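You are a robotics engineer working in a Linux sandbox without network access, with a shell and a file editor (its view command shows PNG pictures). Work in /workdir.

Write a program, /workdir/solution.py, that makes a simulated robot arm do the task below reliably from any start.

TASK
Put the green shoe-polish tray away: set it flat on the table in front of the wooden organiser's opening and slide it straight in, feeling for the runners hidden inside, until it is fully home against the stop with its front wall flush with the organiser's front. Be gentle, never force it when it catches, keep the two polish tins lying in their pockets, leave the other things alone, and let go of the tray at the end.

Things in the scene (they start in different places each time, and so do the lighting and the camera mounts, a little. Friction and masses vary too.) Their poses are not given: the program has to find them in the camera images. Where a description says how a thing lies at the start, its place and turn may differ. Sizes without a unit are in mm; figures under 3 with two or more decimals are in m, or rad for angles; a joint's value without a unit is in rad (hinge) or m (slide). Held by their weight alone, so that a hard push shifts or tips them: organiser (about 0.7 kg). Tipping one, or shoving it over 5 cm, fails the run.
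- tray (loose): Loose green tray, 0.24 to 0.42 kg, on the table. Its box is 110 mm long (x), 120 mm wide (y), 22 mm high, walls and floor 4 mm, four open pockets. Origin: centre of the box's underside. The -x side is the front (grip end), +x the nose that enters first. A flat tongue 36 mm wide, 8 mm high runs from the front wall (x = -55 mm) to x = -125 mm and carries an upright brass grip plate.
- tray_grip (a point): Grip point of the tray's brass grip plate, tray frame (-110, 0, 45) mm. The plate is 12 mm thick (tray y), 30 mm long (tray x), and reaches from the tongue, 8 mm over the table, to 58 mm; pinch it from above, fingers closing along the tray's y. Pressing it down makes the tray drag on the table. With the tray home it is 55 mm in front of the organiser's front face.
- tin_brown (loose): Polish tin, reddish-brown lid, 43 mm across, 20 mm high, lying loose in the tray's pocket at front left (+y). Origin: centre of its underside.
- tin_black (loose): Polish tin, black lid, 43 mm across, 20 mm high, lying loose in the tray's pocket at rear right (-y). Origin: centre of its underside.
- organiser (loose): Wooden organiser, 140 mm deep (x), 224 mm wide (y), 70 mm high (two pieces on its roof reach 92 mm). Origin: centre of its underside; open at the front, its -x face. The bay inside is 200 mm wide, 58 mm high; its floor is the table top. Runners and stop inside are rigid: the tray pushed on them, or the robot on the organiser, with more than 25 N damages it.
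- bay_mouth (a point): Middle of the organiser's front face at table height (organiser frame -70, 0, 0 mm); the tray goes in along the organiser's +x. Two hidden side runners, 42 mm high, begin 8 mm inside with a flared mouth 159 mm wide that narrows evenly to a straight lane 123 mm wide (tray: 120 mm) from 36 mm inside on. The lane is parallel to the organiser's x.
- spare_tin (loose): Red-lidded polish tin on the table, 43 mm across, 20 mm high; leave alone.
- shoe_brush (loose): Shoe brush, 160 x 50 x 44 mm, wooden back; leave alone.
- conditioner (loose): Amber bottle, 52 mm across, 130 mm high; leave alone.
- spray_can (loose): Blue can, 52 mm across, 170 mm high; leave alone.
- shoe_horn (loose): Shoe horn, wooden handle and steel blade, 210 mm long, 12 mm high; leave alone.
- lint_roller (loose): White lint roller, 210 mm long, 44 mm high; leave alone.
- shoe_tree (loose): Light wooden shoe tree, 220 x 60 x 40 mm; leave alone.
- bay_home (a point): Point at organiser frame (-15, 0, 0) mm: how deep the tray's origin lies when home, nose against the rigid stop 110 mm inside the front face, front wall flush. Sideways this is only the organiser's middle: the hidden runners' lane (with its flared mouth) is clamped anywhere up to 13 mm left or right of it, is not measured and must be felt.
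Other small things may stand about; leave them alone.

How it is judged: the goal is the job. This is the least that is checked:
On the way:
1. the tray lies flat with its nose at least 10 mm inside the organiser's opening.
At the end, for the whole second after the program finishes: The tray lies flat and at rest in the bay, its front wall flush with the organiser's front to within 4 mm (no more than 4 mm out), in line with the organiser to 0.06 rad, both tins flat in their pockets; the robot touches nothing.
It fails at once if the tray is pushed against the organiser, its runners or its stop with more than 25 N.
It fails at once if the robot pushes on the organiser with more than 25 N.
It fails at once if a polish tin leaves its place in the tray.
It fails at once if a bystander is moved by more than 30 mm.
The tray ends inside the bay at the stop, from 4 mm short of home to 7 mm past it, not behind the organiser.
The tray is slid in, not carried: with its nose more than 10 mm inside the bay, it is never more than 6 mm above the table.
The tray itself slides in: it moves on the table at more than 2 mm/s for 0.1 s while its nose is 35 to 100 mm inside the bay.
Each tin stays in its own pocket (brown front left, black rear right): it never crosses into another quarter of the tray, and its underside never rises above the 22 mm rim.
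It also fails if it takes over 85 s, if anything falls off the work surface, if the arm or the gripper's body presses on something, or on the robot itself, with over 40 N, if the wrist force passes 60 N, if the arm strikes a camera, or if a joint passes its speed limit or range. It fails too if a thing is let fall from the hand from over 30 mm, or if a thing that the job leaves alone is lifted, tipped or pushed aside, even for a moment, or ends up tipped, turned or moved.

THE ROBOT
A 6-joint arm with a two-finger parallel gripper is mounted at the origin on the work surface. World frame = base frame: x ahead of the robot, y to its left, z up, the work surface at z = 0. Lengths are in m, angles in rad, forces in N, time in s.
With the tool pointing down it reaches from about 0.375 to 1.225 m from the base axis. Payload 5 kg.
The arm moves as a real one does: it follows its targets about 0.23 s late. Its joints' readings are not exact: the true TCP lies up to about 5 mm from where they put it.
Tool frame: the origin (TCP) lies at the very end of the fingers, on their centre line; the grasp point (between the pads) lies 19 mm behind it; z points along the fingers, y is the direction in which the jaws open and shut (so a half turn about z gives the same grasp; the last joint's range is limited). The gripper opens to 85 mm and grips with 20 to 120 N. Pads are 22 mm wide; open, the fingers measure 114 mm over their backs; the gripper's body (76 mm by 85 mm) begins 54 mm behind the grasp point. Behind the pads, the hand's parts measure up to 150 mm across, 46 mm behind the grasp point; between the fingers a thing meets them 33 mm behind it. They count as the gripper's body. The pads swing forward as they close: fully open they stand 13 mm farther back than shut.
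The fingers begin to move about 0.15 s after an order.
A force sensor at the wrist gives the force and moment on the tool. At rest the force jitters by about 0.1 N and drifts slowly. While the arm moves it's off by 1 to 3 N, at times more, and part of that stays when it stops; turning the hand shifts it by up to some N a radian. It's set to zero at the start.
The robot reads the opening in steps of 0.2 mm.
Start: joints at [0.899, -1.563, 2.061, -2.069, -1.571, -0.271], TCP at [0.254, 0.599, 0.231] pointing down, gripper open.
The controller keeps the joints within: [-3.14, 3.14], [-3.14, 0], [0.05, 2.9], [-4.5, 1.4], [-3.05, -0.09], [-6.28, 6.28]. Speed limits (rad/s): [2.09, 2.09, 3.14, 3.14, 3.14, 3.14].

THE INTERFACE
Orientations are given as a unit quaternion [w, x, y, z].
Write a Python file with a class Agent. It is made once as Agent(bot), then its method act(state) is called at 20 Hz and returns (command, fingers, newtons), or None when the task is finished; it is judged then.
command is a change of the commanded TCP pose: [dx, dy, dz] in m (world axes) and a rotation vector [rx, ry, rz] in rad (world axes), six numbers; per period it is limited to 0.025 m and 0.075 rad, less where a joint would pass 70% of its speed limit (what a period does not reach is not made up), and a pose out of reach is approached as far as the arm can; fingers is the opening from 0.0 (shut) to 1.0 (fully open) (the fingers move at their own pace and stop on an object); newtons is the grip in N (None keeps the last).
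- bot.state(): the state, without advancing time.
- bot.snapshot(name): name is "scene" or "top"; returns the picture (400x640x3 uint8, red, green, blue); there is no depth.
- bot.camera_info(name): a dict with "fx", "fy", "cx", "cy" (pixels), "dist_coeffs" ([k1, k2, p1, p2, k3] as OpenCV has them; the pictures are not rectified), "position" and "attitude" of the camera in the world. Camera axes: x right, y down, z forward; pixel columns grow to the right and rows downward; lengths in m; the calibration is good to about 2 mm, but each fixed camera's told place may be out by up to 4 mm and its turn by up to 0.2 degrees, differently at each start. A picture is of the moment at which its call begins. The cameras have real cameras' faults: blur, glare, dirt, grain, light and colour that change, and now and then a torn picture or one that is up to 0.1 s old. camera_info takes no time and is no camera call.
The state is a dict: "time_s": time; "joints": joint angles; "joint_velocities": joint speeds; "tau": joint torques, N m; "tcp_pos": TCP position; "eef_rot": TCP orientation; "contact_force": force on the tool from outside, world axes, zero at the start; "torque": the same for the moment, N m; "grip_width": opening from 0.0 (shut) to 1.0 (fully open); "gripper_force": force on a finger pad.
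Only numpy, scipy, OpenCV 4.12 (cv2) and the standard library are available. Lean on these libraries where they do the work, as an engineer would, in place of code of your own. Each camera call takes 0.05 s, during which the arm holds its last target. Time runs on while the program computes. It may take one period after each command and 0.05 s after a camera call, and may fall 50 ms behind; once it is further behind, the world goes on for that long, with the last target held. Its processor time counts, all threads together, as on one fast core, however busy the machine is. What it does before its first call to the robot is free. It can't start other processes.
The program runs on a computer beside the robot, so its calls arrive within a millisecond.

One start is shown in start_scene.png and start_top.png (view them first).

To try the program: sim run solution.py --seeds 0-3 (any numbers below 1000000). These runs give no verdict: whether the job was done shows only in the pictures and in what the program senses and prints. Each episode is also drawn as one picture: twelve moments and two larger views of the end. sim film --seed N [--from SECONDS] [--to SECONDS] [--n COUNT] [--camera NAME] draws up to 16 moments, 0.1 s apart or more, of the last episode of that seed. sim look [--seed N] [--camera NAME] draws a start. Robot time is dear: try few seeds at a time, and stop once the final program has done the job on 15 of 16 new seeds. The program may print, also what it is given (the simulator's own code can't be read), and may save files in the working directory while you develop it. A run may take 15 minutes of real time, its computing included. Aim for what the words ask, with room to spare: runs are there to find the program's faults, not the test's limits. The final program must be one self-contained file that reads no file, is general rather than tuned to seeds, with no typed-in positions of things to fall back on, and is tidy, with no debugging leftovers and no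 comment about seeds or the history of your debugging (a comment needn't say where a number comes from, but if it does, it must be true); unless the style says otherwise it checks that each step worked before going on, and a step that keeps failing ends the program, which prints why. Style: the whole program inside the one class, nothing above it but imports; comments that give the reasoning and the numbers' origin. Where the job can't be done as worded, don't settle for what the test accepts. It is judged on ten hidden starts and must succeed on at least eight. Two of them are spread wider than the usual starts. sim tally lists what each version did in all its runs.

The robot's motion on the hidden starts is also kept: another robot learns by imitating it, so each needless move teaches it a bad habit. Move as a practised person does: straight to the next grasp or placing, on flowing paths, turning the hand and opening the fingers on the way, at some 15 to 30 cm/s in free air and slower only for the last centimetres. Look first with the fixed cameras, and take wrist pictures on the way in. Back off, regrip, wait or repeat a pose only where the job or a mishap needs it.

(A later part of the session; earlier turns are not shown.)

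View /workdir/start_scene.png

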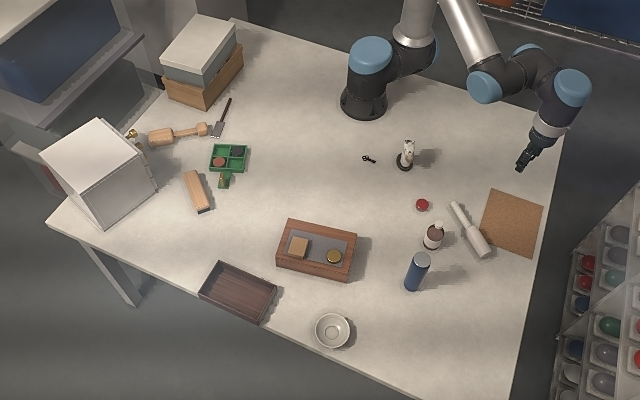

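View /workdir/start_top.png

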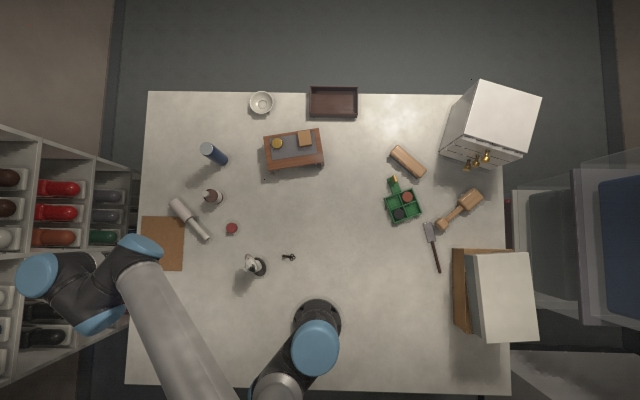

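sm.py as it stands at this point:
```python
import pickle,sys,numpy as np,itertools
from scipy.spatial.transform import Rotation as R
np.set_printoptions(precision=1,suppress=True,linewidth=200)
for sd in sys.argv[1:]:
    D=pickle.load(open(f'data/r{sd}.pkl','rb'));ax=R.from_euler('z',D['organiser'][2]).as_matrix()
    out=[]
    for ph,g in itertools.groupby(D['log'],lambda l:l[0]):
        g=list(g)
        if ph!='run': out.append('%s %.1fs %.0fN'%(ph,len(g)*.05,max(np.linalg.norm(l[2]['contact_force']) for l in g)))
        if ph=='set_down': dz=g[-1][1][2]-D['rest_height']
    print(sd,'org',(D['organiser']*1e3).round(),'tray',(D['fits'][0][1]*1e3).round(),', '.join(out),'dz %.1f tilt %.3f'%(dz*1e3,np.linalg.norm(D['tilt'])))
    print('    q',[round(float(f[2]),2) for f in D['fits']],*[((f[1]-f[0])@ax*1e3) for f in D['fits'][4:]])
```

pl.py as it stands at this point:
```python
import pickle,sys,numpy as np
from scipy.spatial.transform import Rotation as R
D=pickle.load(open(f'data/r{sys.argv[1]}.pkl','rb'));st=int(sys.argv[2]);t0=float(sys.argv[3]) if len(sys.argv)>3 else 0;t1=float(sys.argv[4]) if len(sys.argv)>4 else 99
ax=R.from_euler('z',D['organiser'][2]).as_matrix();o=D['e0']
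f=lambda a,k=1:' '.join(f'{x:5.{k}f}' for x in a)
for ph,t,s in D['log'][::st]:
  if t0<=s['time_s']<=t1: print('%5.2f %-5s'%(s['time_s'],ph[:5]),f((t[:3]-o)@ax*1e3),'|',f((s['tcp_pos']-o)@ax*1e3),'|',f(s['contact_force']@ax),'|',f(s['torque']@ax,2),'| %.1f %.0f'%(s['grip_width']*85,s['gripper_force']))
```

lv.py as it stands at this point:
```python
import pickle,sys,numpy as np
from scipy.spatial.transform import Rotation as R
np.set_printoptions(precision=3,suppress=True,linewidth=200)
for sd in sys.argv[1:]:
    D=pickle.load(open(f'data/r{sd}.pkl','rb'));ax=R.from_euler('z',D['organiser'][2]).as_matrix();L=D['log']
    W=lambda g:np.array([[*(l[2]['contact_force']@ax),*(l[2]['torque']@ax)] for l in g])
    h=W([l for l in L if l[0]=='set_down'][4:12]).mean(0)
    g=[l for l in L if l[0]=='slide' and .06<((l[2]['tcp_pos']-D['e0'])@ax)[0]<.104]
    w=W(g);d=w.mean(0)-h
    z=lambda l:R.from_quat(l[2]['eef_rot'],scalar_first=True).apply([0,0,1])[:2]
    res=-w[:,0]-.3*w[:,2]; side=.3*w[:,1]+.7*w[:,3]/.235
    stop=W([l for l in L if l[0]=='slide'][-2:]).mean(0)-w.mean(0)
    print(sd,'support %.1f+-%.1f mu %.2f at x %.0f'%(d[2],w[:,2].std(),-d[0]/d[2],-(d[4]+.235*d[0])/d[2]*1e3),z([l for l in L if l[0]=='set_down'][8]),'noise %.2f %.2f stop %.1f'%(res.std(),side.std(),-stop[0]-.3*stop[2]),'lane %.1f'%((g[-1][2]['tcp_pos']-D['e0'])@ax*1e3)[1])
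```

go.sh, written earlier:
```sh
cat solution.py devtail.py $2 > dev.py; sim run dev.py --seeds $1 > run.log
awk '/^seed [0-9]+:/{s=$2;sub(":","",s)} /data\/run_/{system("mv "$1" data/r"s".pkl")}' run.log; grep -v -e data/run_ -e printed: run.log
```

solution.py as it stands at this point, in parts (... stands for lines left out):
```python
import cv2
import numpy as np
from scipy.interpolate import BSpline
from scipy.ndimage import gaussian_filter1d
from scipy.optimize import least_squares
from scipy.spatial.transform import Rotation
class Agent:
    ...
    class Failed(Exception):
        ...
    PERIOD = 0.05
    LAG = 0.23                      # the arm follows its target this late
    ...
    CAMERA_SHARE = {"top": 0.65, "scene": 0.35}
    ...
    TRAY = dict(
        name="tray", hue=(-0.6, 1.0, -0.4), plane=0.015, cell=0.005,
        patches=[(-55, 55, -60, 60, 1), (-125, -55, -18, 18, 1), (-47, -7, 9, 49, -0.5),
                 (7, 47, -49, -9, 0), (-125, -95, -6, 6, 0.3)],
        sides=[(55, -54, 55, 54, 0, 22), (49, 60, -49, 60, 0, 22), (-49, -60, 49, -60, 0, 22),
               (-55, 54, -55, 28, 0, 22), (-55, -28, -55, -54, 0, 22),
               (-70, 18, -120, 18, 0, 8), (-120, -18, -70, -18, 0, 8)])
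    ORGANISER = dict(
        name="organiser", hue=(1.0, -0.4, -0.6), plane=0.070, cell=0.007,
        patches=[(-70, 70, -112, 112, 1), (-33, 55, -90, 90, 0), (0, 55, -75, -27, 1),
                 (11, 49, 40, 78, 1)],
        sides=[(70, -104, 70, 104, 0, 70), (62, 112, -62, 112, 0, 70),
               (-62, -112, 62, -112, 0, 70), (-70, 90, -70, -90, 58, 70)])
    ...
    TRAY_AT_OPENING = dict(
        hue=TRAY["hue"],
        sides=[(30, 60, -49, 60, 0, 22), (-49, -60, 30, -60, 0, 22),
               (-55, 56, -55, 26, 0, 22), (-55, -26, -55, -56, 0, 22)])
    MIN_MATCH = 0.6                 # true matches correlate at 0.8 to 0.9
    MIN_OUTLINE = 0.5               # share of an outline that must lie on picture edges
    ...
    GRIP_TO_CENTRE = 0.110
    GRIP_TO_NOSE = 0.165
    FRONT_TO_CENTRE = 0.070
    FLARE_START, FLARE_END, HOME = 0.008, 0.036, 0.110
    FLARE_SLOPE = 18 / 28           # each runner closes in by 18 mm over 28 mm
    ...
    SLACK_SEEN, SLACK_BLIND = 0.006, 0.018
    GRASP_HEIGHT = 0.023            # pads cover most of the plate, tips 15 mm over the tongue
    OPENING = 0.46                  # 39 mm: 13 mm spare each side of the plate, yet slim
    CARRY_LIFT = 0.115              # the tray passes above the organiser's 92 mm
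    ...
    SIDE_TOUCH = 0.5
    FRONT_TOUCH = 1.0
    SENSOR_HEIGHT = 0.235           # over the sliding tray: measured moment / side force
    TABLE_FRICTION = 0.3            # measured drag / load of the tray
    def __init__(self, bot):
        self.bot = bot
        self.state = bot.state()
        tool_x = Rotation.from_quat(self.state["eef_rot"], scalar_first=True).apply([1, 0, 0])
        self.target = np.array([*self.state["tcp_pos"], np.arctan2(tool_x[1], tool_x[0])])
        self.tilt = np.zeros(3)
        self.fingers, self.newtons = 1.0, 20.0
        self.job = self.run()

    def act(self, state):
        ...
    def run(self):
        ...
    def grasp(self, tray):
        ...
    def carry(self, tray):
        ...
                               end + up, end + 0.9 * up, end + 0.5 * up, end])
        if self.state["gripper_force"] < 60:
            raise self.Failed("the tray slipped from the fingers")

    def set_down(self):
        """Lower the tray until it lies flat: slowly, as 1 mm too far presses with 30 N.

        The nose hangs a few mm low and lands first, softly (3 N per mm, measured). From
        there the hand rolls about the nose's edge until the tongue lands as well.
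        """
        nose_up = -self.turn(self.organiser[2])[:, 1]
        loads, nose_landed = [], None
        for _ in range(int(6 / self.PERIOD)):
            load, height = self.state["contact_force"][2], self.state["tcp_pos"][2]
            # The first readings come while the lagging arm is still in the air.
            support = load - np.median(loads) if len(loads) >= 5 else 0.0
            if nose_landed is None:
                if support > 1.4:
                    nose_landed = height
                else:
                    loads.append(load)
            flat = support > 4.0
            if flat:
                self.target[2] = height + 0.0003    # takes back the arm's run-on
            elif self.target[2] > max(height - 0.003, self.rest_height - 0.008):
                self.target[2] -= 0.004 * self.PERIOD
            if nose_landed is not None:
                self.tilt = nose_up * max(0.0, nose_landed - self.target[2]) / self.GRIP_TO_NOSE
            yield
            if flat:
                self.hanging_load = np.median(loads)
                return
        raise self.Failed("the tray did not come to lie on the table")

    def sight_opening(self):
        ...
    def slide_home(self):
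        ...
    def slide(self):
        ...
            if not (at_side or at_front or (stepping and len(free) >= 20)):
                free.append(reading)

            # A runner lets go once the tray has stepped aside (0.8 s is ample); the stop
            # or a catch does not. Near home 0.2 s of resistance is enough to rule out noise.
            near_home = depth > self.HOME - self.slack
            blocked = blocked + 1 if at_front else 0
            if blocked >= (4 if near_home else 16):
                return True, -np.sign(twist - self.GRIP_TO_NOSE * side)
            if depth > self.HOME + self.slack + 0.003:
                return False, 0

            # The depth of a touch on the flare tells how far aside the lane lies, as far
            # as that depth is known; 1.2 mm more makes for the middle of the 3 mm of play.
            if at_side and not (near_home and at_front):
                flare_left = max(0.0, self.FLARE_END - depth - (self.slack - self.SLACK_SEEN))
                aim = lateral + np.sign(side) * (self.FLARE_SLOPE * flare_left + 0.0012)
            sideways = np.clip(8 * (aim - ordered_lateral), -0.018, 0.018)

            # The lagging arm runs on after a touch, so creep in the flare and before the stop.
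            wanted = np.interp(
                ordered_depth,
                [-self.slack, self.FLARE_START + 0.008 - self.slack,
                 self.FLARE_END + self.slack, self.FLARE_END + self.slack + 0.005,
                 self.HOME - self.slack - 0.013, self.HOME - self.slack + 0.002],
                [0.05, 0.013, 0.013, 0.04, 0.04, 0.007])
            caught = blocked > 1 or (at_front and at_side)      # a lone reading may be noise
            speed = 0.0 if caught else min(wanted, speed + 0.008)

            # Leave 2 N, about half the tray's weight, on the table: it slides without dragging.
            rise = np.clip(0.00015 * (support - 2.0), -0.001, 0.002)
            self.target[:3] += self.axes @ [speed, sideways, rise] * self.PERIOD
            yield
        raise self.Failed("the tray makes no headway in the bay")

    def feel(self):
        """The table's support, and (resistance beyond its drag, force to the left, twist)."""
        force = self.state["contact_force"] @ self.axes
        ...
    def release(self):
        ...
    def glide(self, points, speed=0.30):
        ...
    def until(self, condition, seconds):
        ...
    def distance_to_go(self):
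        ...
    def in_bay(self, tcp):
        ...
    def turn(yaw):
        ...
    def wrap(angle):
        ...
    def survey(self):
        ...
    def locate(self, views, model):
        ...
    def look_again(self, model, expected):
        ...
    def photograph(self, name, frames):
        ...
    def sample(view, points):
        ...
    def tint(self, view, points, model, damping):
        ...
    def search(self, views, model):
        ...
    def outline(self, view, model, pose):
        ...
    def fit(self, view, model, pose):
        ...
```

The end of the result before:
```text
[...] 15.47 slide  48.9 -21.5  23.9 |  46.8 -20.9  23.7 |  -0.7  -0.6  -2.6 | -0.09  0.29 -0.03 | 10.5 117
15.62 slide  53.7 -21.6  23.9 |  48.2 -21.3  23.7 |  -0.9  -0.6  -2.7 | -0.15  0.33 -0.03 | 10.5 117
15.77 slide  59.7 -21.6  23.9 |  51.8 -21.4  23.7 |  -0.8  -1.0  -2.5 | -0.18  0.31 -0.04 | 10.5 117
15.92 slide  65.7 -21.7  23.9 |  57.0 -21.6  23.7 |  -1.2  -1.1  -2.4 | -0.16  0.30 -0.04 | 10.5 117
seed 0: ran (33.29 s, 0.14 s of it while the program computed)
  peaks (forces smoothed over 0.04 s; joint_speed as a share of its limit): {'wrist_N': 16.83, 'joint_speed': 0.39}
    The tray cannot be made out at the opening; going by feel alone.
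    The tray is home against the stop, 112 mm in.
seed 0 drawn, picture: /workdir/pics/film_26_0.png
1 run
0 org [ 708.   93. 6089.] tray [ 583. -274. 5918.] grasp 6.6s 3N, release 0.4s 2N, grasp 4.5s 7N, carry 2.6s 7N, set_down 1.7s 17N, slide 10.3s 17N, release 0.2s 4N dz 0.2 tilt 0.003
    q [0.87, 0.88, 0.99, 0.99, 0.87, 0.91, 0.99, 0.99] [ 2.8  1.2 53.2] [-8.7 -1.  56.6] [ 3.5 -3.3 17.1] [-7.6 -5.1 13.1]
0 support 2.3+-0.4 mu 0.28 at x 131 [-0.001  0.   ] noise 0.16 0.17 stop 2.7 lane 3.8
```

```bash
cd /workdir; python3 - <<'E'
s=open('solution.py').read()
def rep(a,b):
    global s
    assert s.count(a)==1,a
    s=s.replace(a,b)
rep('''            caught = blocked > 1 or (at_front and at_side)      # a lone reading may be noise
''','')
rep('''            if blocked >= (4 if near_home else 16):
                return True, -np.sign(twist - self.GRIP_TO_NOSE * side)
''','''            caught = blocked > 1 or (at_front and at_side)      # a lone reading may be noise
            # Twist that the side force does not explain shows which corner is held back.
            free_side = -np.sign(twist - self.GRIP_TO_NOSE * side)
            if blocked >= (4 if near_home else 16):
                return True, free_side
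''')
rep('''            if at_side and not (near_home and at_front):
                flare_left = max(0.0, self.FLARE_END - depth - (self.slack - self.SLACK_SEEN))
                aim = lateral + np.sign(side) * (self.FLARE_SLOPE * flare_left + 0.0012)
''','''            flare_left = max(0.0, self.FLARE_END - depth - (self.slack - self.SLACK_SEEN))
            step = self.FLARE_SLOPE * flare_left + 0.0012
            if caught and depth < self.FLARE_START + self.slack + 0.003:
                aim = lateral + free_side * step    # a runner's blunt end gives no side force
            elif at_side and not (near_home and at_front):
                aim = lateral + np.sign(side) * step
''')
rep("a few mm low","up to 3 mm low")
rep('''        self.job = self.run()
''','''        # Learned on the way:
        self.organiser = None               # its pose, from both cameras
        self.organiser_in_scene = None      # the same as the scene camera alone has it
        self.rest_height = None             # TCP height with the held tray on the table
        self.hanging_load = None            # vertical force with the tray in the air
        self.axes = self.entry = self.slack = None      # the bay's frame: see sight_opening
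        self.job = self.run()
''')
open('solution.py','w').write(s)
E
bash go.sh 5 x2.py; python3 sm.py 5; python3 pl.py 5 4 9.7 13; bash go.sh 100-107 | grep -v drawn; python3 sm.py $(seq 100 107); python3 lv.py $(seq 100 107)
```

```text
seed 5: ran (19.77 s, 0.07 s of it while the program computed)
  peaks (forces smoothed over 0.04 s; joint_speed as a share of its limit): {'wrist_N': 15.38, 'joint_speed': 0.41}
    The tray is home against the stop, 109 mm in.
seed 5 drawn, picture: /workdir/pics/film_27_5.png
1 run
5 org [ 699.   89. 6197.] tray [ 500. -168. 5536.] grasp 4.1s 21N, carry 2.1s 14N, set_down 1.7s 16N, slide 9.0s 4N, release 0.2s 4N dz 0.3 tilt 0.002
    q [0.91, 0.79, 0.99, 0.8, 0.65, 0.75] [ 0.3 -1.8  5.8] [  5.9   2.  -24.9]
 9.82 slide  14.5  -0.0  23.8 |  11.2  -0.0  23.5 |  -3.3  -0.7   0.0 | -0.22  0.92  0.10 | 10.5 118
10.02 slide  14.5  -3.6  23.8 |  13.4  -0.6  23.6 |  -2.5   0.2  -0.8 |  0.11  0.77  0.25 | 10.5 117
10.22 slide  14.5  -7.2  23.9 |  13.9  -3.4  23.6 |  -2.0   0.3  -1.6 |  0.12  0.68  0.27 | 10.5 117
10.42 slide  15.5  -7.2  23.9 |  14.2  -6.8  23.7 |  -0.2  -0.7  -2.7 | -0.10  0.24  0.07 | 10.5 117
10.62 slide  18.1  -3.6  23.9 |  15.4  -6.7  23.7 |  -0.3  -1.1  -2.8 | -0.25  0.26 -0.07 | 10.5 117
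10.82 slide  19.8  -3.6  23.9 |  17.6  -4.0  23.6 |  -1.1  -2.2  -2.2 | -0.62  0.44 -0.24 | 10.5 117
11.02 slide  20.5  -7.2  23.9 |  19.3  -4.2  23.6 |  -1.3  -1.2  -2.0 | -0.27  0.42 -0.05 | 10.5 117
11.22 slide  22.8 -10.8  23.9 |  20.5  -7.0  23.7 |  -0.0  -0.7  -2.8 | -0.07  0.22  0.04 | 10.5 117
11.42 slide  25.4 -14.4  23.8 |  22.5 -10.5  23.7 |  -0.3  -0.3  -2.6 | -0.04  0.23  0.01 | 10.5 117
11.62 slide  28.0 -15.7  23.8 |  25.0 -13.8  23.7 |  -0.2  -0.4  -2.2 | -0.11  0.24  0.00 | 10.5 117
11.82 slide  30.6 -15.9  23.8 |  27.6 -15.3  23.7 |  -0.9  -1.0  -2.4 | -0.14  0.28 -0.01 | 10.5 117
12.02 slide  33.2 -15.9  23.8 |  30.2 -15.8  23.7 |  -0.4  -0.9  -2.2 | -0.16  0.28 -0.04 | 10.5 117
12.22 slide  35.8 -15.9  23.8 |  32.8 -15.8  23.6 |  -0.2  -0.8  -2.1 | -0.15  0.26 -0.03 | 10.5 117
12.42 slide  38.4 -15.9  23.8 |  35.4 -15.9  23.6 |  -0.4  -1.0  -2.2 | -0.18  0.28 -0.04 | 10.5 117
12.62 slide  39.7 -16.7  23.8 |  37.8 -16.0  23.6 |  -2.1  -2.2  -1.3 | -0.58  0.63 -0.17 | 10.5 117
12.82 slide  39.7 -17.4  23.9 |  39.1 -16.6  23.6 |  -1.7  -1.4  -1.6 | -0.38  0.50 -0.08 | 10.5 117
seed 100: ran (20.72 s, 0.07 s of it while the program computed)
  peaks (forces smoothed over 0.04 s; joint_speed as a share of its limit): {'wrist_N': 11.38, 'joint_speed': 0.5}
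    The tray is home against the stop, 111 mm in.
seed 101: ran (18.83 s, 0.08 s of it while the program computed)
  peaks (forces smoothed over 0.04 s; joint_speed as a share of its limit): {'wrist_N': 6.38, 'joint_speed': 0.41}
    The tray is home against the stop, 110 mm in.
seed 102: ran (18.49 s, 0.09 s of it while the program computed)
  peaks (forces smoothed over 0.04 s; joint_speed as a share of its limit): {'wrist_N': 9.1, 'joint_speed': 0.31}
    The tray is home against the stop, 111 mm in.
seed 103: ran (19.53 s, 0.08 s of it while the program computed)
  peaks (forces smoothed over 0.04 s; joint_speed as a share of its limit): {'wrist_N': 6.29, 'joint_speed': 0.37}
    The tray is home against the stop, 107 mm in.
seed 104: ran (19.67 s, 0.07 s of it while the program computed)
  peaks (forces smoothed over 0.04 s; joint_speed as a share of its limit): {'wrist_N': 13.71, 'joint_speed': 0.32}
    The tray is home against the stop, 110 mm in.
seed 105: ran (18.78 s, 0.08 s of it while the program computed)
  peaks (forces smoothed over 0.04 s; joint_speed as a share of its limit): {'wrist_N': 12.49, 'joint_speed': 0.6}
    The tray is home against the stop, 110 mm in.
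seed 106: ran (19.3 s, 0.1 s of it while the program computed)
  peaks (forces smoothed over 0.04 s; joint_speed as a share of its limit): {'wrist_N': 10.24, 'joint_speed': 0.34}
    The tray is home against the stop, 110 mm in.
seed 107: ran (18.47 s, 0.07 s of it while the program computed)
  peaks (forces smoothed over 0.04 s; joint_speed as a share of its limit): {'wrist_N': 7.83, 'joint_speed': 0.39}
    The tray is home against the stop, 110 mm in.
8 run
100 org [ 692.   95. 6099.] tray [ 491. -271. 2827.] grasp 4.9s 10N, carry 3.8s 5N, set_down 1.8s 12N, slide 7.3s 4N, release 0.2s 4N dz -0.2 tilt 0.015
    q [0.84, 0.77, 0.95, 0.89, 0.83, 0.92] [-6.1 -0.6 12.4] [1.2 0.1 6.1]
101 org [715. -36.  36.] tray [ 531. -137. 4172.] grasp 4.1s 15N, carry 3.1s 7N, set_down 1.6s 5N, slide 7.1s 5N, release 0.2s 4N dz 0.4 tilt 0.007
    q [0.84, 0.73, 0.97, 0.77, 0.87, 0.81] [3.2 6.  5.8] [1.6 0.1 0.5]
102 org [ 666.  115. 6201.] tray [ 527. -178. 4567.] grasp 4.1s 17N, carry 2.7s 9N, set_down 1.7s 9N, slide 7.1s 4N, release 0.2s 3N dz 0.2 tilt 0.007
    q [0.9, 0.88, 1.0, 0.9, 0.85, 0.85] [4.2 7.7 8.4] [ 1.1 -0.4  7.8]
103 org [710. -61. 144.] tray [ 574. -353. 3976.] grasp 4.9s 7N, carry 3.3s 6N, set_down 1.8s 6N, slide 6.6s 4N, release 0.2s 4N dz -0.1 tilt 0.004
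    q [0.86, 0.75, 1.0, 0.99, 0.77, 0.94] [ 2.3  8.1 37.5] [ 1.3 -0.3  5.1]
104 org [ 702.  213. 6136.] tray [ 514. -358. 4146.] grasp 4.8s 8N, carry 3.1s 6N, set_down 1.8s 14N, slide 7.1s 4N, release 0.2s 4N dz -0.0 tilt 0.006
    q [0.9, 0.84, 0.97, 0.79, 0.85, 0.75] [-2.5  4.3 16. ] [ 1.2 -0.  -0.2]
105 org [634. 169.   2.] tray [ 465.  -84. 1413.] grasp 4.4s 9N, carry 2.6s 9N, set_down 1.7s 12N, slide 7.2s 3N, release 0.2s 3N dz 0.2 tilt 0.014
    q [0.89, 0.95, 0.99, 1.0, 0.87, 0.96] [-8.   4.7  5.4] [ 1.   0.2 -0.6]
106 org [732.  60. -13.] tray [ 518. -225. 4060.] grasp 4.4s 15N, carry 3.1s 7N, set_down 1.8s 10N, slide 7.1s 4N, release 0.2s 4N dz 0.1 tilt 0.007
    q [0.78, 0.89, 0.98, 0.97, 0.69, 0.89] [-6.1  1.1 22. ] [ 0.8 -0.5  8.4]
107 org [702. 112.  93.] tray [ 542. -309. 5701.] grasp 4.6s 13N, carry 2.5s 8N, set_down 1.7s 8N, slide 6.8s 3N, release 0.2s 3N dz 0.3 tilt 0.000
    q [0.95, 0.83, 1.0, 0.94, 0.87, 0.91] [-2.8  0.2  7.4] [ 0.9 -0.2  3.5]
100 support 2.4+-0.2 mu 0.27 at x 129 [-0.001  0.   ] noise 0.20 0.14 stop 2.6 lane 11.4
101 support 2.4+-0.4 mu 0.36 at x 144 [-0.001  0.   ] noise 0.30 0.09 stop 2.4 lane -5.6
102 support 2.4+-0.3 mu 0.33 at x 108 [-0.001  0.   ] noise 0.29 0.34 stop 1.6 lane 4.4
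103 support 2.4+-0.3 mu 0.34 at x 155 [-0.001  0.   ] noise 0.21 0.13 stop 2.4 lane 7.1
104 support 2.4+-0.4 mu 0.42 at x 144 [-0.001 -0.   ] noise 0.19 0.19 stop 1.6 lane -1.7
105 support 2.3+-0.2 mu 0.30 at x 146 [-0.001 -0.   ] noise 0.26 0.16 stop 2.2 lane -2.0
106 support 2.5+-0.2 mu 0.32 at x 110 [-0.001  0.   ] noise 0.22 0.11 stop 2.2 lane 10.7
107 support 2.3+-0.2 mu 0.33 at x 180 [-0.001  0.   ] noise 0.22 0.09 stop 1.5 lane 0.0
```

```bash
cd /workdir; bash go.sh 108-115 | grep -v drawn; python3 sm.py $(seq 108 115); python3 lv.py $(seq 108 115)
cat > fin.py <<'E'
import pickle,numpy as np,cv2
from solution import Agent
a=Agent.__new__(Agent);T=[];Df=[]
u8=lambda i:np.ascontiguousarray((i*190).clip(0,255).astype(np.uint8)[...,::-1])
for s in range(100,116):
    D=pickle.load(open(f'data/r{s}.pkl','rb'));V=D['views']
    for v in V: v['image']=v['image'].astype(np.float32)
    v=V[-1];o,_=a.fit(v,a.ORGANISER,D['organiser_in_scene'])
    def crop(v,x0,x1,h,z):
        x,y=np.mgrid[x0:x1:200j,-h:h:200j];return u8(a.sample(v,np.dstack([x,y,0*x+z])@a.turn(o[2]).T+[*o[:2],0]))
    c=crop(v,-.18,-.08,.05,.008)
    for x in (0,160): cv2.line(c,(x,80),(x+40,80),(0,0,255));cv2.line(c,(x,72),(x+40,72),(255,0,0))
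    cv2.putText(c,str(s),(2,14),0,.5,(0,0,0));T.append(np.hstack([crop(V[2],-.25,-.07,.09,.02),c]))
    d=np.abs(cv2.GaussianBlur(v['image']-V[1]['image'],(0,0),1)).max(2);Df.append(cv2.resize((d*500).clip(0,255).astype(np.uint8)[60:360,100:550],(400,266)))
g=lambda T:np.vstack([np.hstack(T[i:i+4]) for i in range(0,16,4)])
cv2.imwrite('m.png',g(T));cv2.imwrite('d.png',g(Df))
E
python3 fin.py
```

View /workdir/m.png

View /workdir/d.png

```text
seed 108: ran (19.68 s, 0.08 s of it while the program computed)
  peaks (forces smoothed over 0.04 s; joint_speed as a share of its limit): {'wrist_N': 10.62, 'joint_speed': 0.33}
    The tray is home against the stop, 109 mm in.
seed 109: ran (20.47 s, 0.07 s of it while the program computed)
  peaks (forces smoothed over 0.04 s; joint_speed as a share of its limit): {'wrist_N': 10.37, 'joint_speed': 0.44}
    The tray is home against the stop, 111 mm in.
seed 110: ran (20.73 s, 0.08 s of it while the program computed)
  peaks (forces smoothed over 0.04 s; joint_speed as a share of its limit): {'wrist_N': 10.19, 'joint_speed': 0.52}
    The tray is home against the stop, 112 mm in.
seed 111: ran (19.52 s, 0.07 s of it while the program computed)
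  peaks (forces smoothed over 0.04 s; joint_speed as a share of its limit): {'wrist_N': 10.62, 'joint_speed': 0.48}
    The tray is home against the stop, 108 mm in.
seed 112: ran (18.28 s, 0.08 s of it while the program computed)
  peaks (forces smoothed over 0.04 s; joint_speed as a share of its limit): {'wrist_N': 12.2, 'joint_speed': 0.35}
    The tray is home against the stop, 109 mm in.
seed 113: ran (18.33 s, 0.08 s of it while the program computed)
  peaks (forces smoothed over 0.04 s; joint_speed as a share of its limit): {'wrist_N': 8.46, 'joint_speed': 0.34}
    The tray is home against the stop, 112 mm in.
seed 114: ran (18.38 s, 0.08 s of it while the program computed)
  peaks (forces smoothed over 0.04 s; joint_speed as a share of its limit): {'wrist_N': 7.69, 'joint_speed': 0.32}
    The tray is home against the stop, 111 mm in.
seed 115: ran (20.23 s, 0.08 s of it while the program computed)
  peaks (forces smoothed over 0.04 s; joint_speed as a share of its limit): {'wrist_N': 9.97, 'joint_speed': 0.33}
    The tray is home against the stop, 110 mm in.
8 run
108 org [ 705.  150. 6223.] tray [ 547. -166. 3489.] grasp 4.5s 14N, carry 3.6s 6N, set_down 1.8s 10N, slide 7.0s 4N, release 0.2s 3N dz -0.1 tilt 0.012
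    q [0.93, 0.95, 0.97, 0.86, 0.94, 0.83] [-10.4   1.5  14.4] [0.9 0.4 0.3]
109 org [ 678.  231. 6217.] tray [ 510. -287. 1409.] grasp 5.1s 7N, carry 3.5s 7N, set_down 1.7s 10N, slide 7.2s 4N, release 0.2s 4N dz 0.0 tilt 0.016
    q [0.9, 0.62, 0.88, 0.99, 0.63, 0.96] [-5.2  1.1 -0.9] [ 1.4 -0.9  7.8]
110 org [704. 138.   3.] tray [ 454. -226. 2521.] grasp 4.8s 16N, carry 3.4s 8N, set_down 1.8s 10N, slide 7.9s 5N, release 0.2s 5N dz 0.1 tilt 0.015
    q [0.94, 0.79, 0.99, 0.82, 0.9, 0.75] [-8.5  4.1  5.2] [1.2 0.4 0.2]
111 org [667. 122.  62.] tray [ 552. -261. 1519.] grasp 5.1s 10N, carry 3.0s 7N, set_down 1.8s 11N, slide 6.8s 4N, release 0.2s 4N dz -0.2 tilt 0.016
    q [0.83, 0.69, 0.97, 0.99, 0.79, 0.92] [-6.8 -0.3 17. ] [ 1.1 -0.5  6.4]
112 org [ 696.  131. 6091.] tray [ 540. -204. 6086.] grasp 4.4s 6N, carry 2.6s 8N, set_down 1.7s 12N, slide 6.7s 3N, release 0.2s 3N dz 0.3 tilt 0.003
    q [0.82, 0.95, 0.94, 0.96, 0.83, 0.97] [-4.1  2.  -0.9] [ 0.3  0.3 -1.1]
113 org [625.  -5.  43.] tray [ 522. -344. 5159.] grasp 4.6s 8N, carry 2.3s 8N, set_down 1.7s 9N, slide 6.8s 5N, release 0.2s 5N dz 0.3 tilt 0.001
    q [0.94, 0.67, 0.99, 0.89, 0.67, 0.84] [ 6.   4.6 -5.4] [0.6 0.5 5.2]
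114 org [713. -30.  83.] tray [ 604. -326. 5227.] grasp 4.6s 16N, carry 2.2s 8N, set_down 1.7s 6N, slide 6.9s 4N, release 0.2s 4N dz 0.2 tilt 0.000
    q [0.86, 0.73, 0.99, 0.99, 0.79, 0.99] [1.7 3.8 5.4] [ 0.5 -0.1  2.6]
115 org [645. 116. 127.] tray [ 432. -329. 3694.] grasp 4.8s 9N, carry 3.6s 7N, set_down 1.7s 10N, slide 7.2s 4N, release 0.2s 3N dz 0.1 tilt 0.007
    q [0.83, 0.81, 0.94, 0.95, 0.85, 0.91] [-6.4  3.9 22.5] [ 1.   0.1 -3.3]
108 support 2.4+-0.3 mu 0.22 at x 110 [-0.001  0.   ] noise 0.23 0.13 stop 1.8 lane -5.0
109 support 2.5+-0.4 mu 0.28 at x 107 [-0.001 -0.   ] noise 0.24 0.15 stop 2.2 lane 2.6
110 support 2.4+-0.4 mu 0.37 at x 126 [-0.001  0.   ] noise 0.24 0.10 stop 2.6 lane -4.0
111 support 2.4+-0.2 mu 0.23 at x 126 [-0.001  0.   ] noise 0.28 0.10 stop 2.1 lane 4.8
112 support 2.5+-0.3 mu 0.12 at x 123 [-0.001 -0.   ] noise 0.26 0.13 stop 1.8 lane -11.1
113 support 2.3+-0.4 mu 0.37 at x 142 [-0.001  0.   ] noise 0.25 0.13 stop 2.7 lane 0.1
114 support 2.1+-0.3 mu 0.26 at x 147 [-0.001  0.   ] noise 0.21 0.09 stop 2.1 lane 1.4
115 support 2.3+-0.2 mu 0.32 at x 99 [-0.001  0.   ] noise 0.24 0.09 stop 2.4 lane -12.2
```

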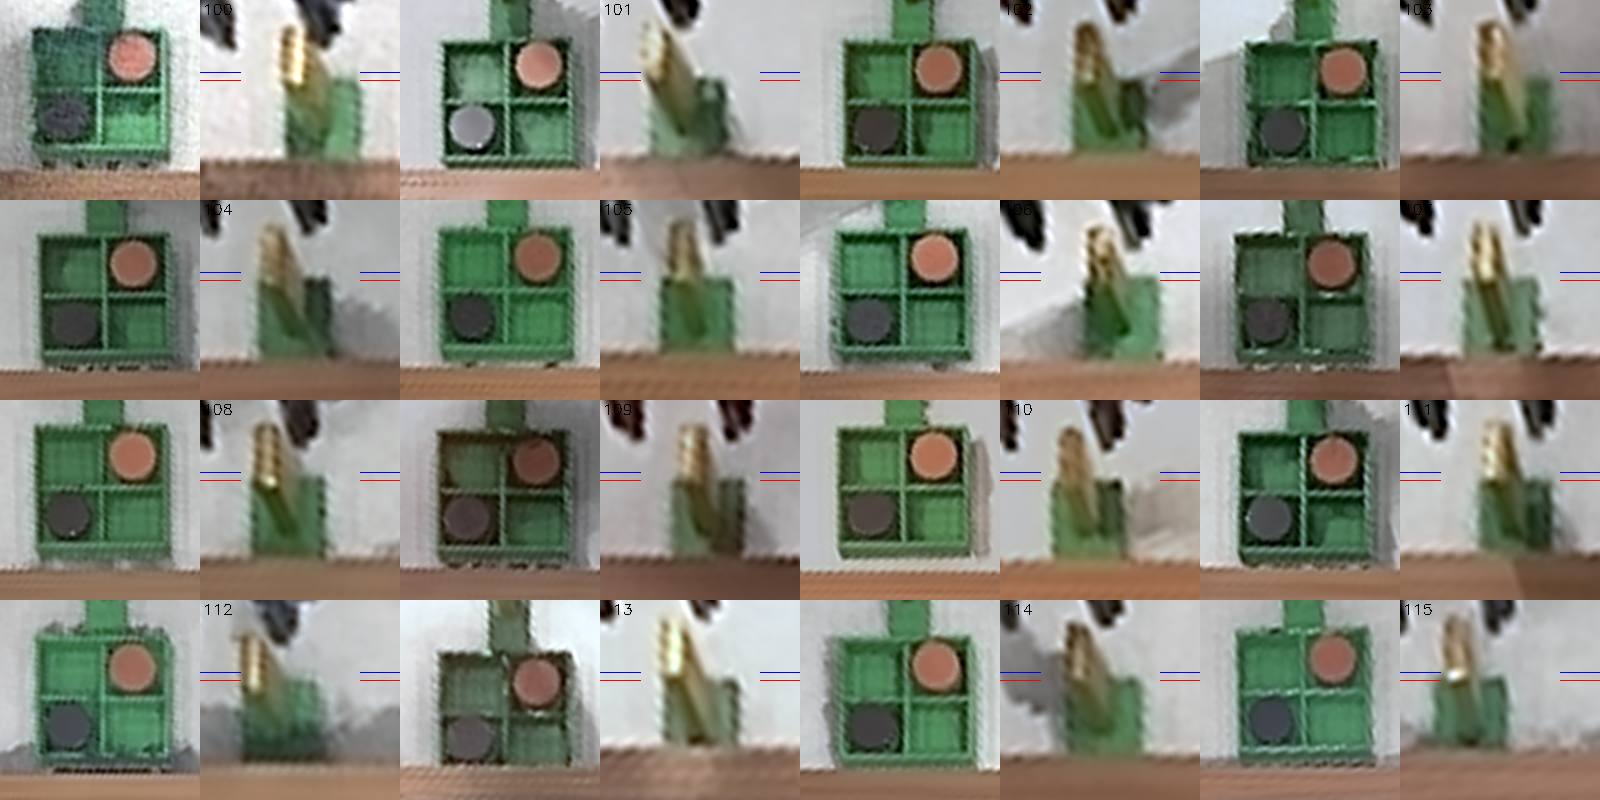

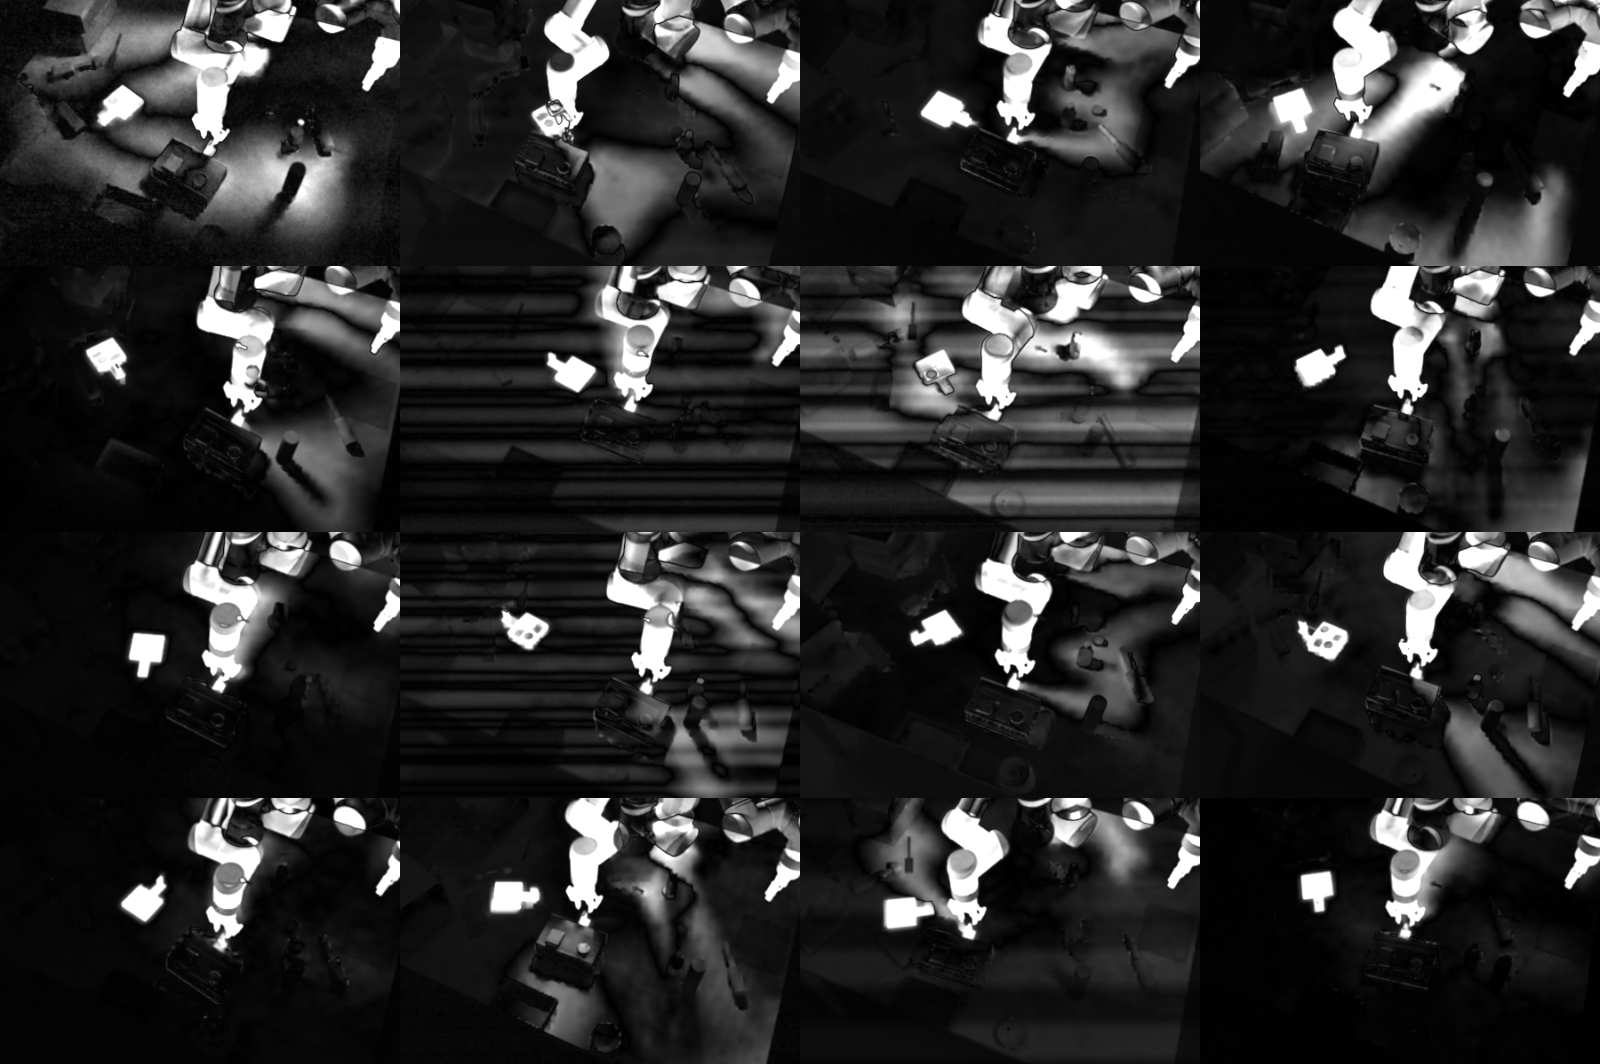

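```bash
cd /workdir; cat solution.py devtail.py | cmp - dev.py && echo "same as tested"; grep -niE "seed|pickle|open\(|imwrite|debug" solution.py; sim tally; sed -n 1,345p solution.py
```

```text
same as tested
version 1, cap.py: 12 runs, on seeds 0-11; peak wrist force 0 N, highest fall 0 mm, largest shift of a thing to be left alone 0 mm
version 2, exp.py: 1 runs, on seeds 0; peak wrist force 27 N, highest fall 1 mm, largest shift of a thing to be left alone 0 mm
version 3, dev.py: 4 runs, on seeds 1-4; peak wrist force 9 N, highest fall 2 mm, largest shift of a thing to be left alone 0 mm
version 4, dev.py: 1 runs, on seeds 3; peak wrist force 6 N, highest fall 1 mm, largest shift of a thing to be left alone 0 mm
version 5, dev.py: 6 runs, on seeds 3,5-6,8-10; peak wrist force 15 N, highest fall 2 mm, largest shift of a thing to be left alone 0 mm
version 6, dev.py: 1 runs, on seeds 5; peak wrist force 15 N, highest fall 2 mm, largest shift of a thing to be left alone 0 mm
version 7, dev.py: 1 runs, on seeds 0; peak wrist force 17 N, highest fall 2 mm, largest shift of a thing to be left alone 0 mm
version 8, dev.py: 1 runs, on seeds 5; peak wrist force 15 N, highest fall 2 mm, largest shift of a thing to be left alone 0 mm
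version 9, dev.py: 16 runs, on seeds 100-115; peak wrist force 14 N, highest fall 2 mm, largest shift of a thing to be left alone 20 mm
The program as it stands hasn't run.
import cv2
import numpy as np
from scipy.interpolate import BSpline
from scipy.ndimage import gaussian_filter1d
from scipy.optimize import least_squares
from scipy.spatial.transform import Rotation


class Agent:
    """Finds tray and organiser, carries the tray to the opening and slides it home by feel.

    The job is one generator, run(): each yield is one control period, in which
    self.target (commanded TCP x, y, z and yaw, tool pointing down) may change, and
    self.tilt (a small rotation vector that levels the tray).
    A thing's pose is (x, y, yaw) on the table. Units are m, rad, N, s unless stated.
    """

    class Failed(Exception):
        """A step did not work; the message says why."""

    PERIOD = 0.05
    LAG = 0.23                      # the arm follows its target this late

    # The top camera is nearer and looks straight down, so the same mounting error
    # displaces its view of the table less: it gets the larger share.
    CAMERA_SHARE = {"top": 0.65, "scene": 0.35}

    # Appearance models, in mm in the thing's own frame. Sizes are from the task, except
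    # the tins' places and the mat and pieces on the roof, which are read off the pictures.
    #   hue: RGB weights summing to zero, so that the table and shadows on it give 0
    #   plane, cell: height and resolution (m) of the plan view that is searched
    #   patches: (x0, x1, y0, y1, strength of the hue), painted in order
    #   sides: (x0, y0, x1, y1, bottom, top), anticlockwise, stopping short of the corners
    TRAY = dict(
        name="tray", hue=(-0.6, 1.0, -0.4), plane=0.015, cell=0.005,
        patches=[(-55, 55, -60, 60, 1), (-125, -55, -18, 18, 1), (-47, -7, 9, 49, -0.5),
                 (7, 47, -49, -9, 0), (-125, -95, -6, 6, 0.3)],
        sides=[(55, -54, 55, 54, 0, 22), (49, 60, -49, 60, 0, 22), (-49, -60, 49, -60, 0, 22),
               (-55, 54, -55, 28, 0, 22), (-55, -28, -55, -54, 0, 22),
               (-70, 18, -120, 18, 0, 8), (-120, -18, -70, -18, 0, 8)])
    ORGANISER = dict(
        name="organiser", hue=(1.0, -0.4, -0.6), plane=0.070, cell=0.007,
        patches=[(-70, 70, -112, 112, 1), (-33, 55, -90, 90, 0), (0, 55, -75, -27, 1),
                 (11, 49, 40, 78, 1)],
        sides=[(70, -104, 70, 104, 0, 70), (62, 112, -62, 112, 0, 70),
               (-62, -112, 62, -112, 0, 70), (-70, 90, -70, -90, 58, 70)])
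    # At the opening the organiser hides the tray's nose, and the fingers its tongue.
    TRAY_AT_OPENING = dict(
        hue=TRAY["hue"],
        sides=[(30, 60, -49, 60, 0, 22), (-49, -60, 30, -60, 0, 22),
               (-55, 56, -55, 26, 0, 22), (-55, -26, -55, -56, 0, 22)])
    MIN_MATCH = 0.6                 # true matches correlate at 0.8 to 0.9
    MIN_OUTLINE = 0.5               # share of an outline that must lie on picture edges

    # Geometry from the task. "Depth" is how far the nose is inside the front face.
    GRIP_TO_CENTRE = 0.110
    GRIP_TO_NOSE = 0.165
    FRONT_TO_CENTRE = 0.070
    FLARE_START, FLARE_END, HOME = 0.008, 0.036, 0.110
    FLARE_SLOPE = 18 / 28           # each runner closes in by 18 mm over 28 mm
    # How far the depth may be wrong with and without a picture of the tray at the opening.
    SLACK_SEEN, SLACK_BLIND = 0.006, 0.018

    GRASP_HEIGHT = 0.023            # pads cover most of the plate, tips 15 mm over the tongue
    OPENING = 0.46                  # 39 mm: 13 mm spare each side of the plate, yet slim
    CARRY_LIFT = 0.115              # the tray passes above the organiser's 92 mm

    # The organiser slides at about 3 N (measured), far below the 25 N that damage it, so
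    # touches must be felt well under that. Slow sliding shows about 0.2 N of noise.
    SIDE_TOUCH = 0.5
    FRONT_TOUCH = 1.0
    SENSOR_HEIGHT = 0.235           # over the sliding tray: measured moment / side force
    TABLE_FRICTION = 0.3            # measured drag / load of the tray

    def __init__(self, bot):
        self.bot = bot
        self.state = bot.state()
        tool_x = Rotation.from_quat(self.state["eef_rot"], scalar_first=True).apply([1, 0, 0])
        self.target = np.array([*self.state["tcp_pos"], np.arctan2(tool_x[1], tool_x[0])])
        self.tilt = np.zeros(3)
        self.fingers, self.newtons = 1.0, 20.0
        # Learned on the way:
        self.organiser = None               # its pose, from both cameras
        self.organiser_in_scene = None      # the same as the scene camera alone has it
        self.rest_height = None             # TCP height with the held tray on the table
        self.hanging_load = None            # vertical force with the tray in the air
        self.axes = self.entry = self.slack = None      # the bay's frame: see sight_opening
        self.job = self.run()

    def act(self, state):
        self.state = state
        target, tilt = self.target.copy(), self.tilt.copy()
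        try:
            next(self.job)
        except StopIteration:
            return None
        except self.Failed as reason:
            print(f"Stopped: {reason}")
            return None
        step = self.target - target
        return [*step[:3], *(self.tilt - tilt)[:2], step[3]], self.fingers, self.newtons

    # ------------------------------------------------------------------ the job

    def run(self):
        lookout = self.target.copy()
        for _ in range(2):
            tray, self.organiser, self.organiser_in_scene = self.survey()
            if (yield from self.grasp(tray)):
                break
            # Missed: clear the cameras' view and look again.
            yield from self.release()
            yield from self.glide([[*self.target[:2], lookout[2], self.target[3]]] * 2 + [lookout])
        else:
            raise self.Failed("the fingers missed the grip plate twice")
        yield from self.carry(tray)
        yield from self.set_down()
        self.sight_opening()
        try:
            yield from self.slide_home()
        except self.Failed as reason:
            # The tray lies on the table, so it is safe to let go of it before ending.
            print(f"Stopped: {reason}")
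        yield from self.release()
        yield from self.glide([self.target + [0, 0, 0.07, 0]])

    def grasp(self, tray):
        """Sweep over to the grip plate and pinch it; returns whether it is held."""
        start = self.target.copy()
        grip = tray[:2] - self.GRIP_TO_CENTRE * self.turn(tray[2])[:2, 0]
        # A half turn gives the same grasp, so a quarter turn is the most that is needed.
        yaw = start[3] + self.wrap(2 * (tray[2] - start[3])) / 2
        # Stay at the start's height, above the 170 mm can, and bow the path outward
        # where a straight one would come near the arm's inner limit of 0.375 m.
        middle = (start[:2] + grip) / 2
        middle *= max(1.0, 0.47 / np.linalg.norm(middle))
        self.fingers, self.newtons = self.OPENING, 20.0
        yield from self.glide([[*middle, start[2], (start[3] + yaw) / 2],
                               [*(grip + 0.1 * (middle - grip)), 0.21, yaw], [*grip, 0.13, yaw],
                               [*grip, 0.08, yaw], [*grip, self.GRASP_HEIGHT, yaw]])
        if not (yield from self.until(lambda: self.distance_to_go() < 0.004, 1.0)):
            raise self.Failed("the hand did not reach the grip plate")
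        # Close softly, so that the tray centres itself; then squeeze fully, because its
        # weight hangs 0.1 m in front of the pads and must not twist out of them.
        self.fingers = 0.0
        yield from self.until(lambda: self.state["gripper_force"] > 12, 1.5)
        self.newtons = 120.0
        firm = yield from self.until(lambda: self.state["gripper_force"] > 90, 1.0)
        self.rest_height = self.state["tcp_pos"][2]
        return firm and abs(self.state["grip_width"] * 0.085 - 0.012) < 0.004

    def carry(self, tray):
        """Lift, turn and lower the tray in one arc, to just over the table at the opening."""
        # 35 mm before the front face covers the cameras' and the arm's errors; go
        # closer only if the hand would otherwise be inside the arm's inner limit.
        ahead = self.turn(self.organiser[2])[:2, 0]
        for gap in (0.035, 0.030, 0.025):
            goal = self.organiser[:2] - (self.FRONT_TO_CENTRE + gap + self.GRIP_TO_NOSE) * ahead
            if np.linalg.norm(goal) > 0.375:
                break
        start = self.target.copy()
        end = np.array([*goal, self.rest_height + 0.005,
                        start[3] + self.wrap(self.organiser[2] - tray[2])])
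        up = np.array([0, 0, self.CARRY_LIFT, 0])
        # The arc's ends are steep, so the tray swings only when it is above its neighbours.
        yield from self.glide([start + 0.7 * up, start + up,
                               end + up, end + 0.9 * up, end + 0.5 * up, end])
        if self.state["gripper_force"] < 60:
            raise self.Failed("the tray slipped from the fingers")

    def set_down(self):
        """Lower the tray until it lies flat: slowly, as 1 mm too far presses with 30 N.

        The nose hangs up to 3 mm low and lands first, softly (3 N per mm, measured). From
        there the hand rolls about the nose's edge until the tongue lands as well.
        """
        nose_up = -self.turn(self.organiser[2])[:, 1]
        loads, nose_landed = [], None
        for _ in range(int(6 / self.PERIOD)):
            load, height = self.state["contact_force"][2], self.state["tcp_pos"][2]
            # The first readings come while the lagging arm is still in the air.
            support = load - np.median(loads) if len(loads) >= 5 else 0.0
            if nose_landed is None:
                if support > 1.4:
                    nose_landed = height
                else:
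                    loads.append(load)
            flat = support > 4.0
            if flat:
                self.target[2] = height + 0.0003    # takes back the arm's run-on
            elif self.target[2] > max(height - 0.003, self.rest_height - 0.008):
                self.target[2] -= 0.004 * self.PERIOD
            if nose_landed is not None:
                self.tilt = nose_up * max(0.0, nose_landed - self.target[2]) / self.GRIP_TO_NOSE
            yield
            if flat:
                self.hanging_load = np.median(loads)
                return
        raise self.Failed("the tray did not come to lie on the table")

    def sight_opening(self):
        """Fix self.entry, the TCP position that has the nose in the middle of the opening.

        Tray and organiser seen by one camera give their offset free of the camera's and
        the arm's errors. self.slack is how far the depth may then be wrong.
        """
        self.axes = self.turn(self.organiser[2])
        ahead = self.axes[:, 0]
        self.entry = [*self.organiser[:2], 0] - (self.FRONT_TO_CENTRE + self.GRIP_TO_NOSE) * ahead
        self.slack = self.SLACK_BLIND
        expected = self.organiser_in_scene.copy()
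        expected[:2] += (self.state["tcp_pos"] + self.GRIP_TO_CENTRE * ahead)[:2] - self.organiser[:2]
        seen = self.look_again(self.TRAY_AT_OPENING, expected)
        if seen is None:
            print("The tray cannot be made out at the opening; going by feel alone.")
            return
        self.entry[:2] -= (seen - expected)[:2]
        self.slack = self.SLACK_SEEN

    def slide_home(self):
        """Slide in to the stop; where the tray catches earlier, ease back and line up anew."""
        for _ in range(4):
            resisted, free_side = yield from self.slide()
            # The depth counts from where the organiser is now, should it have given way.
            seen = self.look_again(self.ORGANISER, self.organiser_in_scene)
            moved = np.zeros(3) if seen is None else seen - self.organiser_in_scene
            self.organiser_in_scene += moved
            self.entry[:2] += moved[:2]
            depth = self.in_bay(self.state["tcp_pos"])[0]
            # Askew by 0.04 rad (3 mm of play in a 74 mm lane), a wedge feels like the stop.
            if depth > self.HOME - self.slack and abs(moved[2]) < 0.04:
                if not resisted and moved[:2] @ self.axes[:2, 0] < 0.001:
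                    raise self.Failed(f"no stop was found by {depth * 1000:.0f} mm")
                print(f"The tray is home against the stop, {depth * 1000:.0f} mm in.")
                return
            print(f"The tray caught {depth * 1000:.0f} mm in; easing back.")
            # Follow the organiser's turn, about the nose. Before the lane there is room
            # to step well clear of the catch; in the lane only 1.5 mm.
            axes = self.turn(moved[2]) @ self.axes
            swing = self.GRIP_TO_NOSE * (self.axes - axes)[:, 0]
            self.axes = axes
            aside = free_side * (0.005 if depth < self.FLARE_END - 0.008 else 0.001)
            yield from self.glide([self.target + [*(swing + axes @ [-0.008, aside, 0]), moved[2]]],
                                  speed=0.03)
            yield from self.until(lambda: self.distance_to_go() < 0.001, 0.5)
        raise self.Failed("the tray keeps catching short of the stop")

    def slide(self):
        """Push the tray along the table, giving way to the runners, until something stops it.

        Returns whether it was resisted, and the side (+1 left) away from that contact.
        """
        start, aim = self.in_bay(self.target[:3])[:2]
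        if start < -self.slack:
            aim = 0.0               # from outside, the middle is the best guess at the lane
        free = []                   # readings with only the table touching the tray
        speed, blocked = 0.0, 0
        for _ in range(int(15 / self.PERIOD)):
            depth, lateral = self.in_bay(self.state["tcp_pos"])[:2]
            ordered_depth, ordered_lateral = self.in_bay(self.target[:3])[:2]
            support, reading = self.feel()

            # The sensor's offset wanders, so a touch is a change from the last second of
            # free sliding. Short of the runners only a plain obstruction counts.
            change = reading - np.median(free[-20:] or [reading], axis=0)
            if depth < max(start + 0.003, self.FLARE_START - self.slack):
                if change[0] > 6 * self.FRONT_TOUCH:
                    raise self.Failed("something blocks the way to the opening")
                change[:] = 0
            resistance, side, twist = change
            # During a step aside the table drags the other way by up to 1 N: not a runner.
            stepping = abs(aim - lateral) > 0.0005
            drag = 1.0 if stepping and side * (aim - lateral) < 0 else 0.0
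            at_side, at_front = abs(side) > self.SIDE_TOUCH + drag, resistance > self.FRONT_TOUCH
            if not (at_side or at_front or (stepping and len(free) >= 20)):
                free.append(reading)

            # A runner lets go once the tray has stepped aside (0.8 s is ample); the stop
            # or a catch does not. Near home 0.2 s of resistance is enough to rule out noise.
            near_home = depth > self.HOME - self.slack
            blocked = blocked + 1 if at_front else 0
            caught = blocked > 1 or (at_front and at_side)      # a lone reading may be noise
            # Twist that the side force does not explain shows which corner is held back.
            free_side = -np.sign(twist - self.GRIP_TO_NOSE * side)
            if blocked >= (4 if near_home else 16):
                return True, free_side
            if depth > self.HOME + self.slack + 0.003:
                return False, 0

            # The depth of a touch on the flare tells how far aside the lane lies, as far
            # as that depth is known; 1.2 mm more makes for the middle of the 3 mm of play.
            flare_left = max(0.0, self.FLARE_END - depth - (self.slack - self.SLACK_SEEN))
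            step = self.FLARE_SLOPE * flare_left + 0.0012
            if caught and depth < self.FLARE_START + self.slack + 0.003:
                aim = lateral + free_side * step    # a runner's blunt end gives no side force
            elif at_side and not (near_home and at_front):
                aim = lateral + np.sign(side) * step
            sideways = np.clip(8 * (aim - ordered_lateral), -0.018, 0.018)

            # The lagging arm runs on after a touch, so creep in the flare and before the stop.
            wanted = np.interp(
                ordered_depth,
                [-self.slack, self.FLARE_START + 0.008 - self.slack,
                 self.FLARE_END + self.slack, self.FLARE_END + self.slack + 0.005,
                 self.HOME - self.slack - 0.013, self.HOME - self.slack + 0.002],
                [0.05, 0.013, 0.013, 0.04, 0.04, 0.007])
            speed = 0.0 if caught else min(wanted, speed + 0.008)

            # Leave 2 N, about half the tray's weight, on the table: it slides without dragging.
            rise = np.clip(0.00015 * (support - 2.0), -0.001, 0.002)
            self.target[:3] += self.axes @ [speed, sideways, rise] * self.PERIOD
            yield
        raise self.Failed("the tray makes no headway in the bay")

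    def feel(self):
        """The table's support, and (resistance beyond its drag, force to the left, twist)."""
        force = self.state["contact_force"] @ self.axes
        moment = self.state["torque"] @ self.axes
        support = force[2] - self.hanging_load
        # The side force shows with less noise in the moment that it makes at the wrist.
        side = 0.3 * force[1] + 0.7 * moment[0] / self.SENSOR_HEIGHT
        return support, np.array([-force[0] - self.TABLE_FRICTION * support, side, moment[2]])

    def release(self):
        self.fingers = self.OPENING
        if not (yield from self.until(lambda: self.state["grip_width"] > 0.6 * self.OPENING, 1.5)):
            raise self.Failed("the fingers did not open")

    # ------------------------------------------------------------------- motion

    def glide(self, points, speed=0.30):
        """Follow a B-spline from the present target past the control points to the last."""
        points = np.array([self.target, *points])
        degree = min(3, len(points) - 1)
        knots = np.pad(np.linspace(0, 1, len(points) - degree + 1), degree, mode="edge")
        path = BSpline(knots, points, degree)(np.linspace(0, 1, 400))
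        # A radian counts as 0.25 m, so turning stays at 1.2 rad/s, under the 1.5 allowed.
        steps = np.diff(path, axis=0)
        lengths = np.maximum(np.linalg.norm(steps[:, :3], axis=1), 0.25 * abs(steps[:, 3])) + 1e-9
        along = np.r_[0, np.cumsum(lengths)]
        # Speed up at 0.6 m/s2 and brake at 0.35 m/s2: far too little to unseat a tin.
        pace = np.minimum(speed, np.sqrt(2 * np.minimum(0.6 * along, 0.35 * (along[-1] - along))))
        times = np.r_[0, np.cumsum(2 * lengths / (pace[1:] + pace[:-1]))]
        for now in np.linspace(0, times[-1], int(np.ceil(times[-1] / self.PERIOD)) + 1)[1:]:
            # Once under way, tray and sensor error make under 10 N; more is a collision.
```

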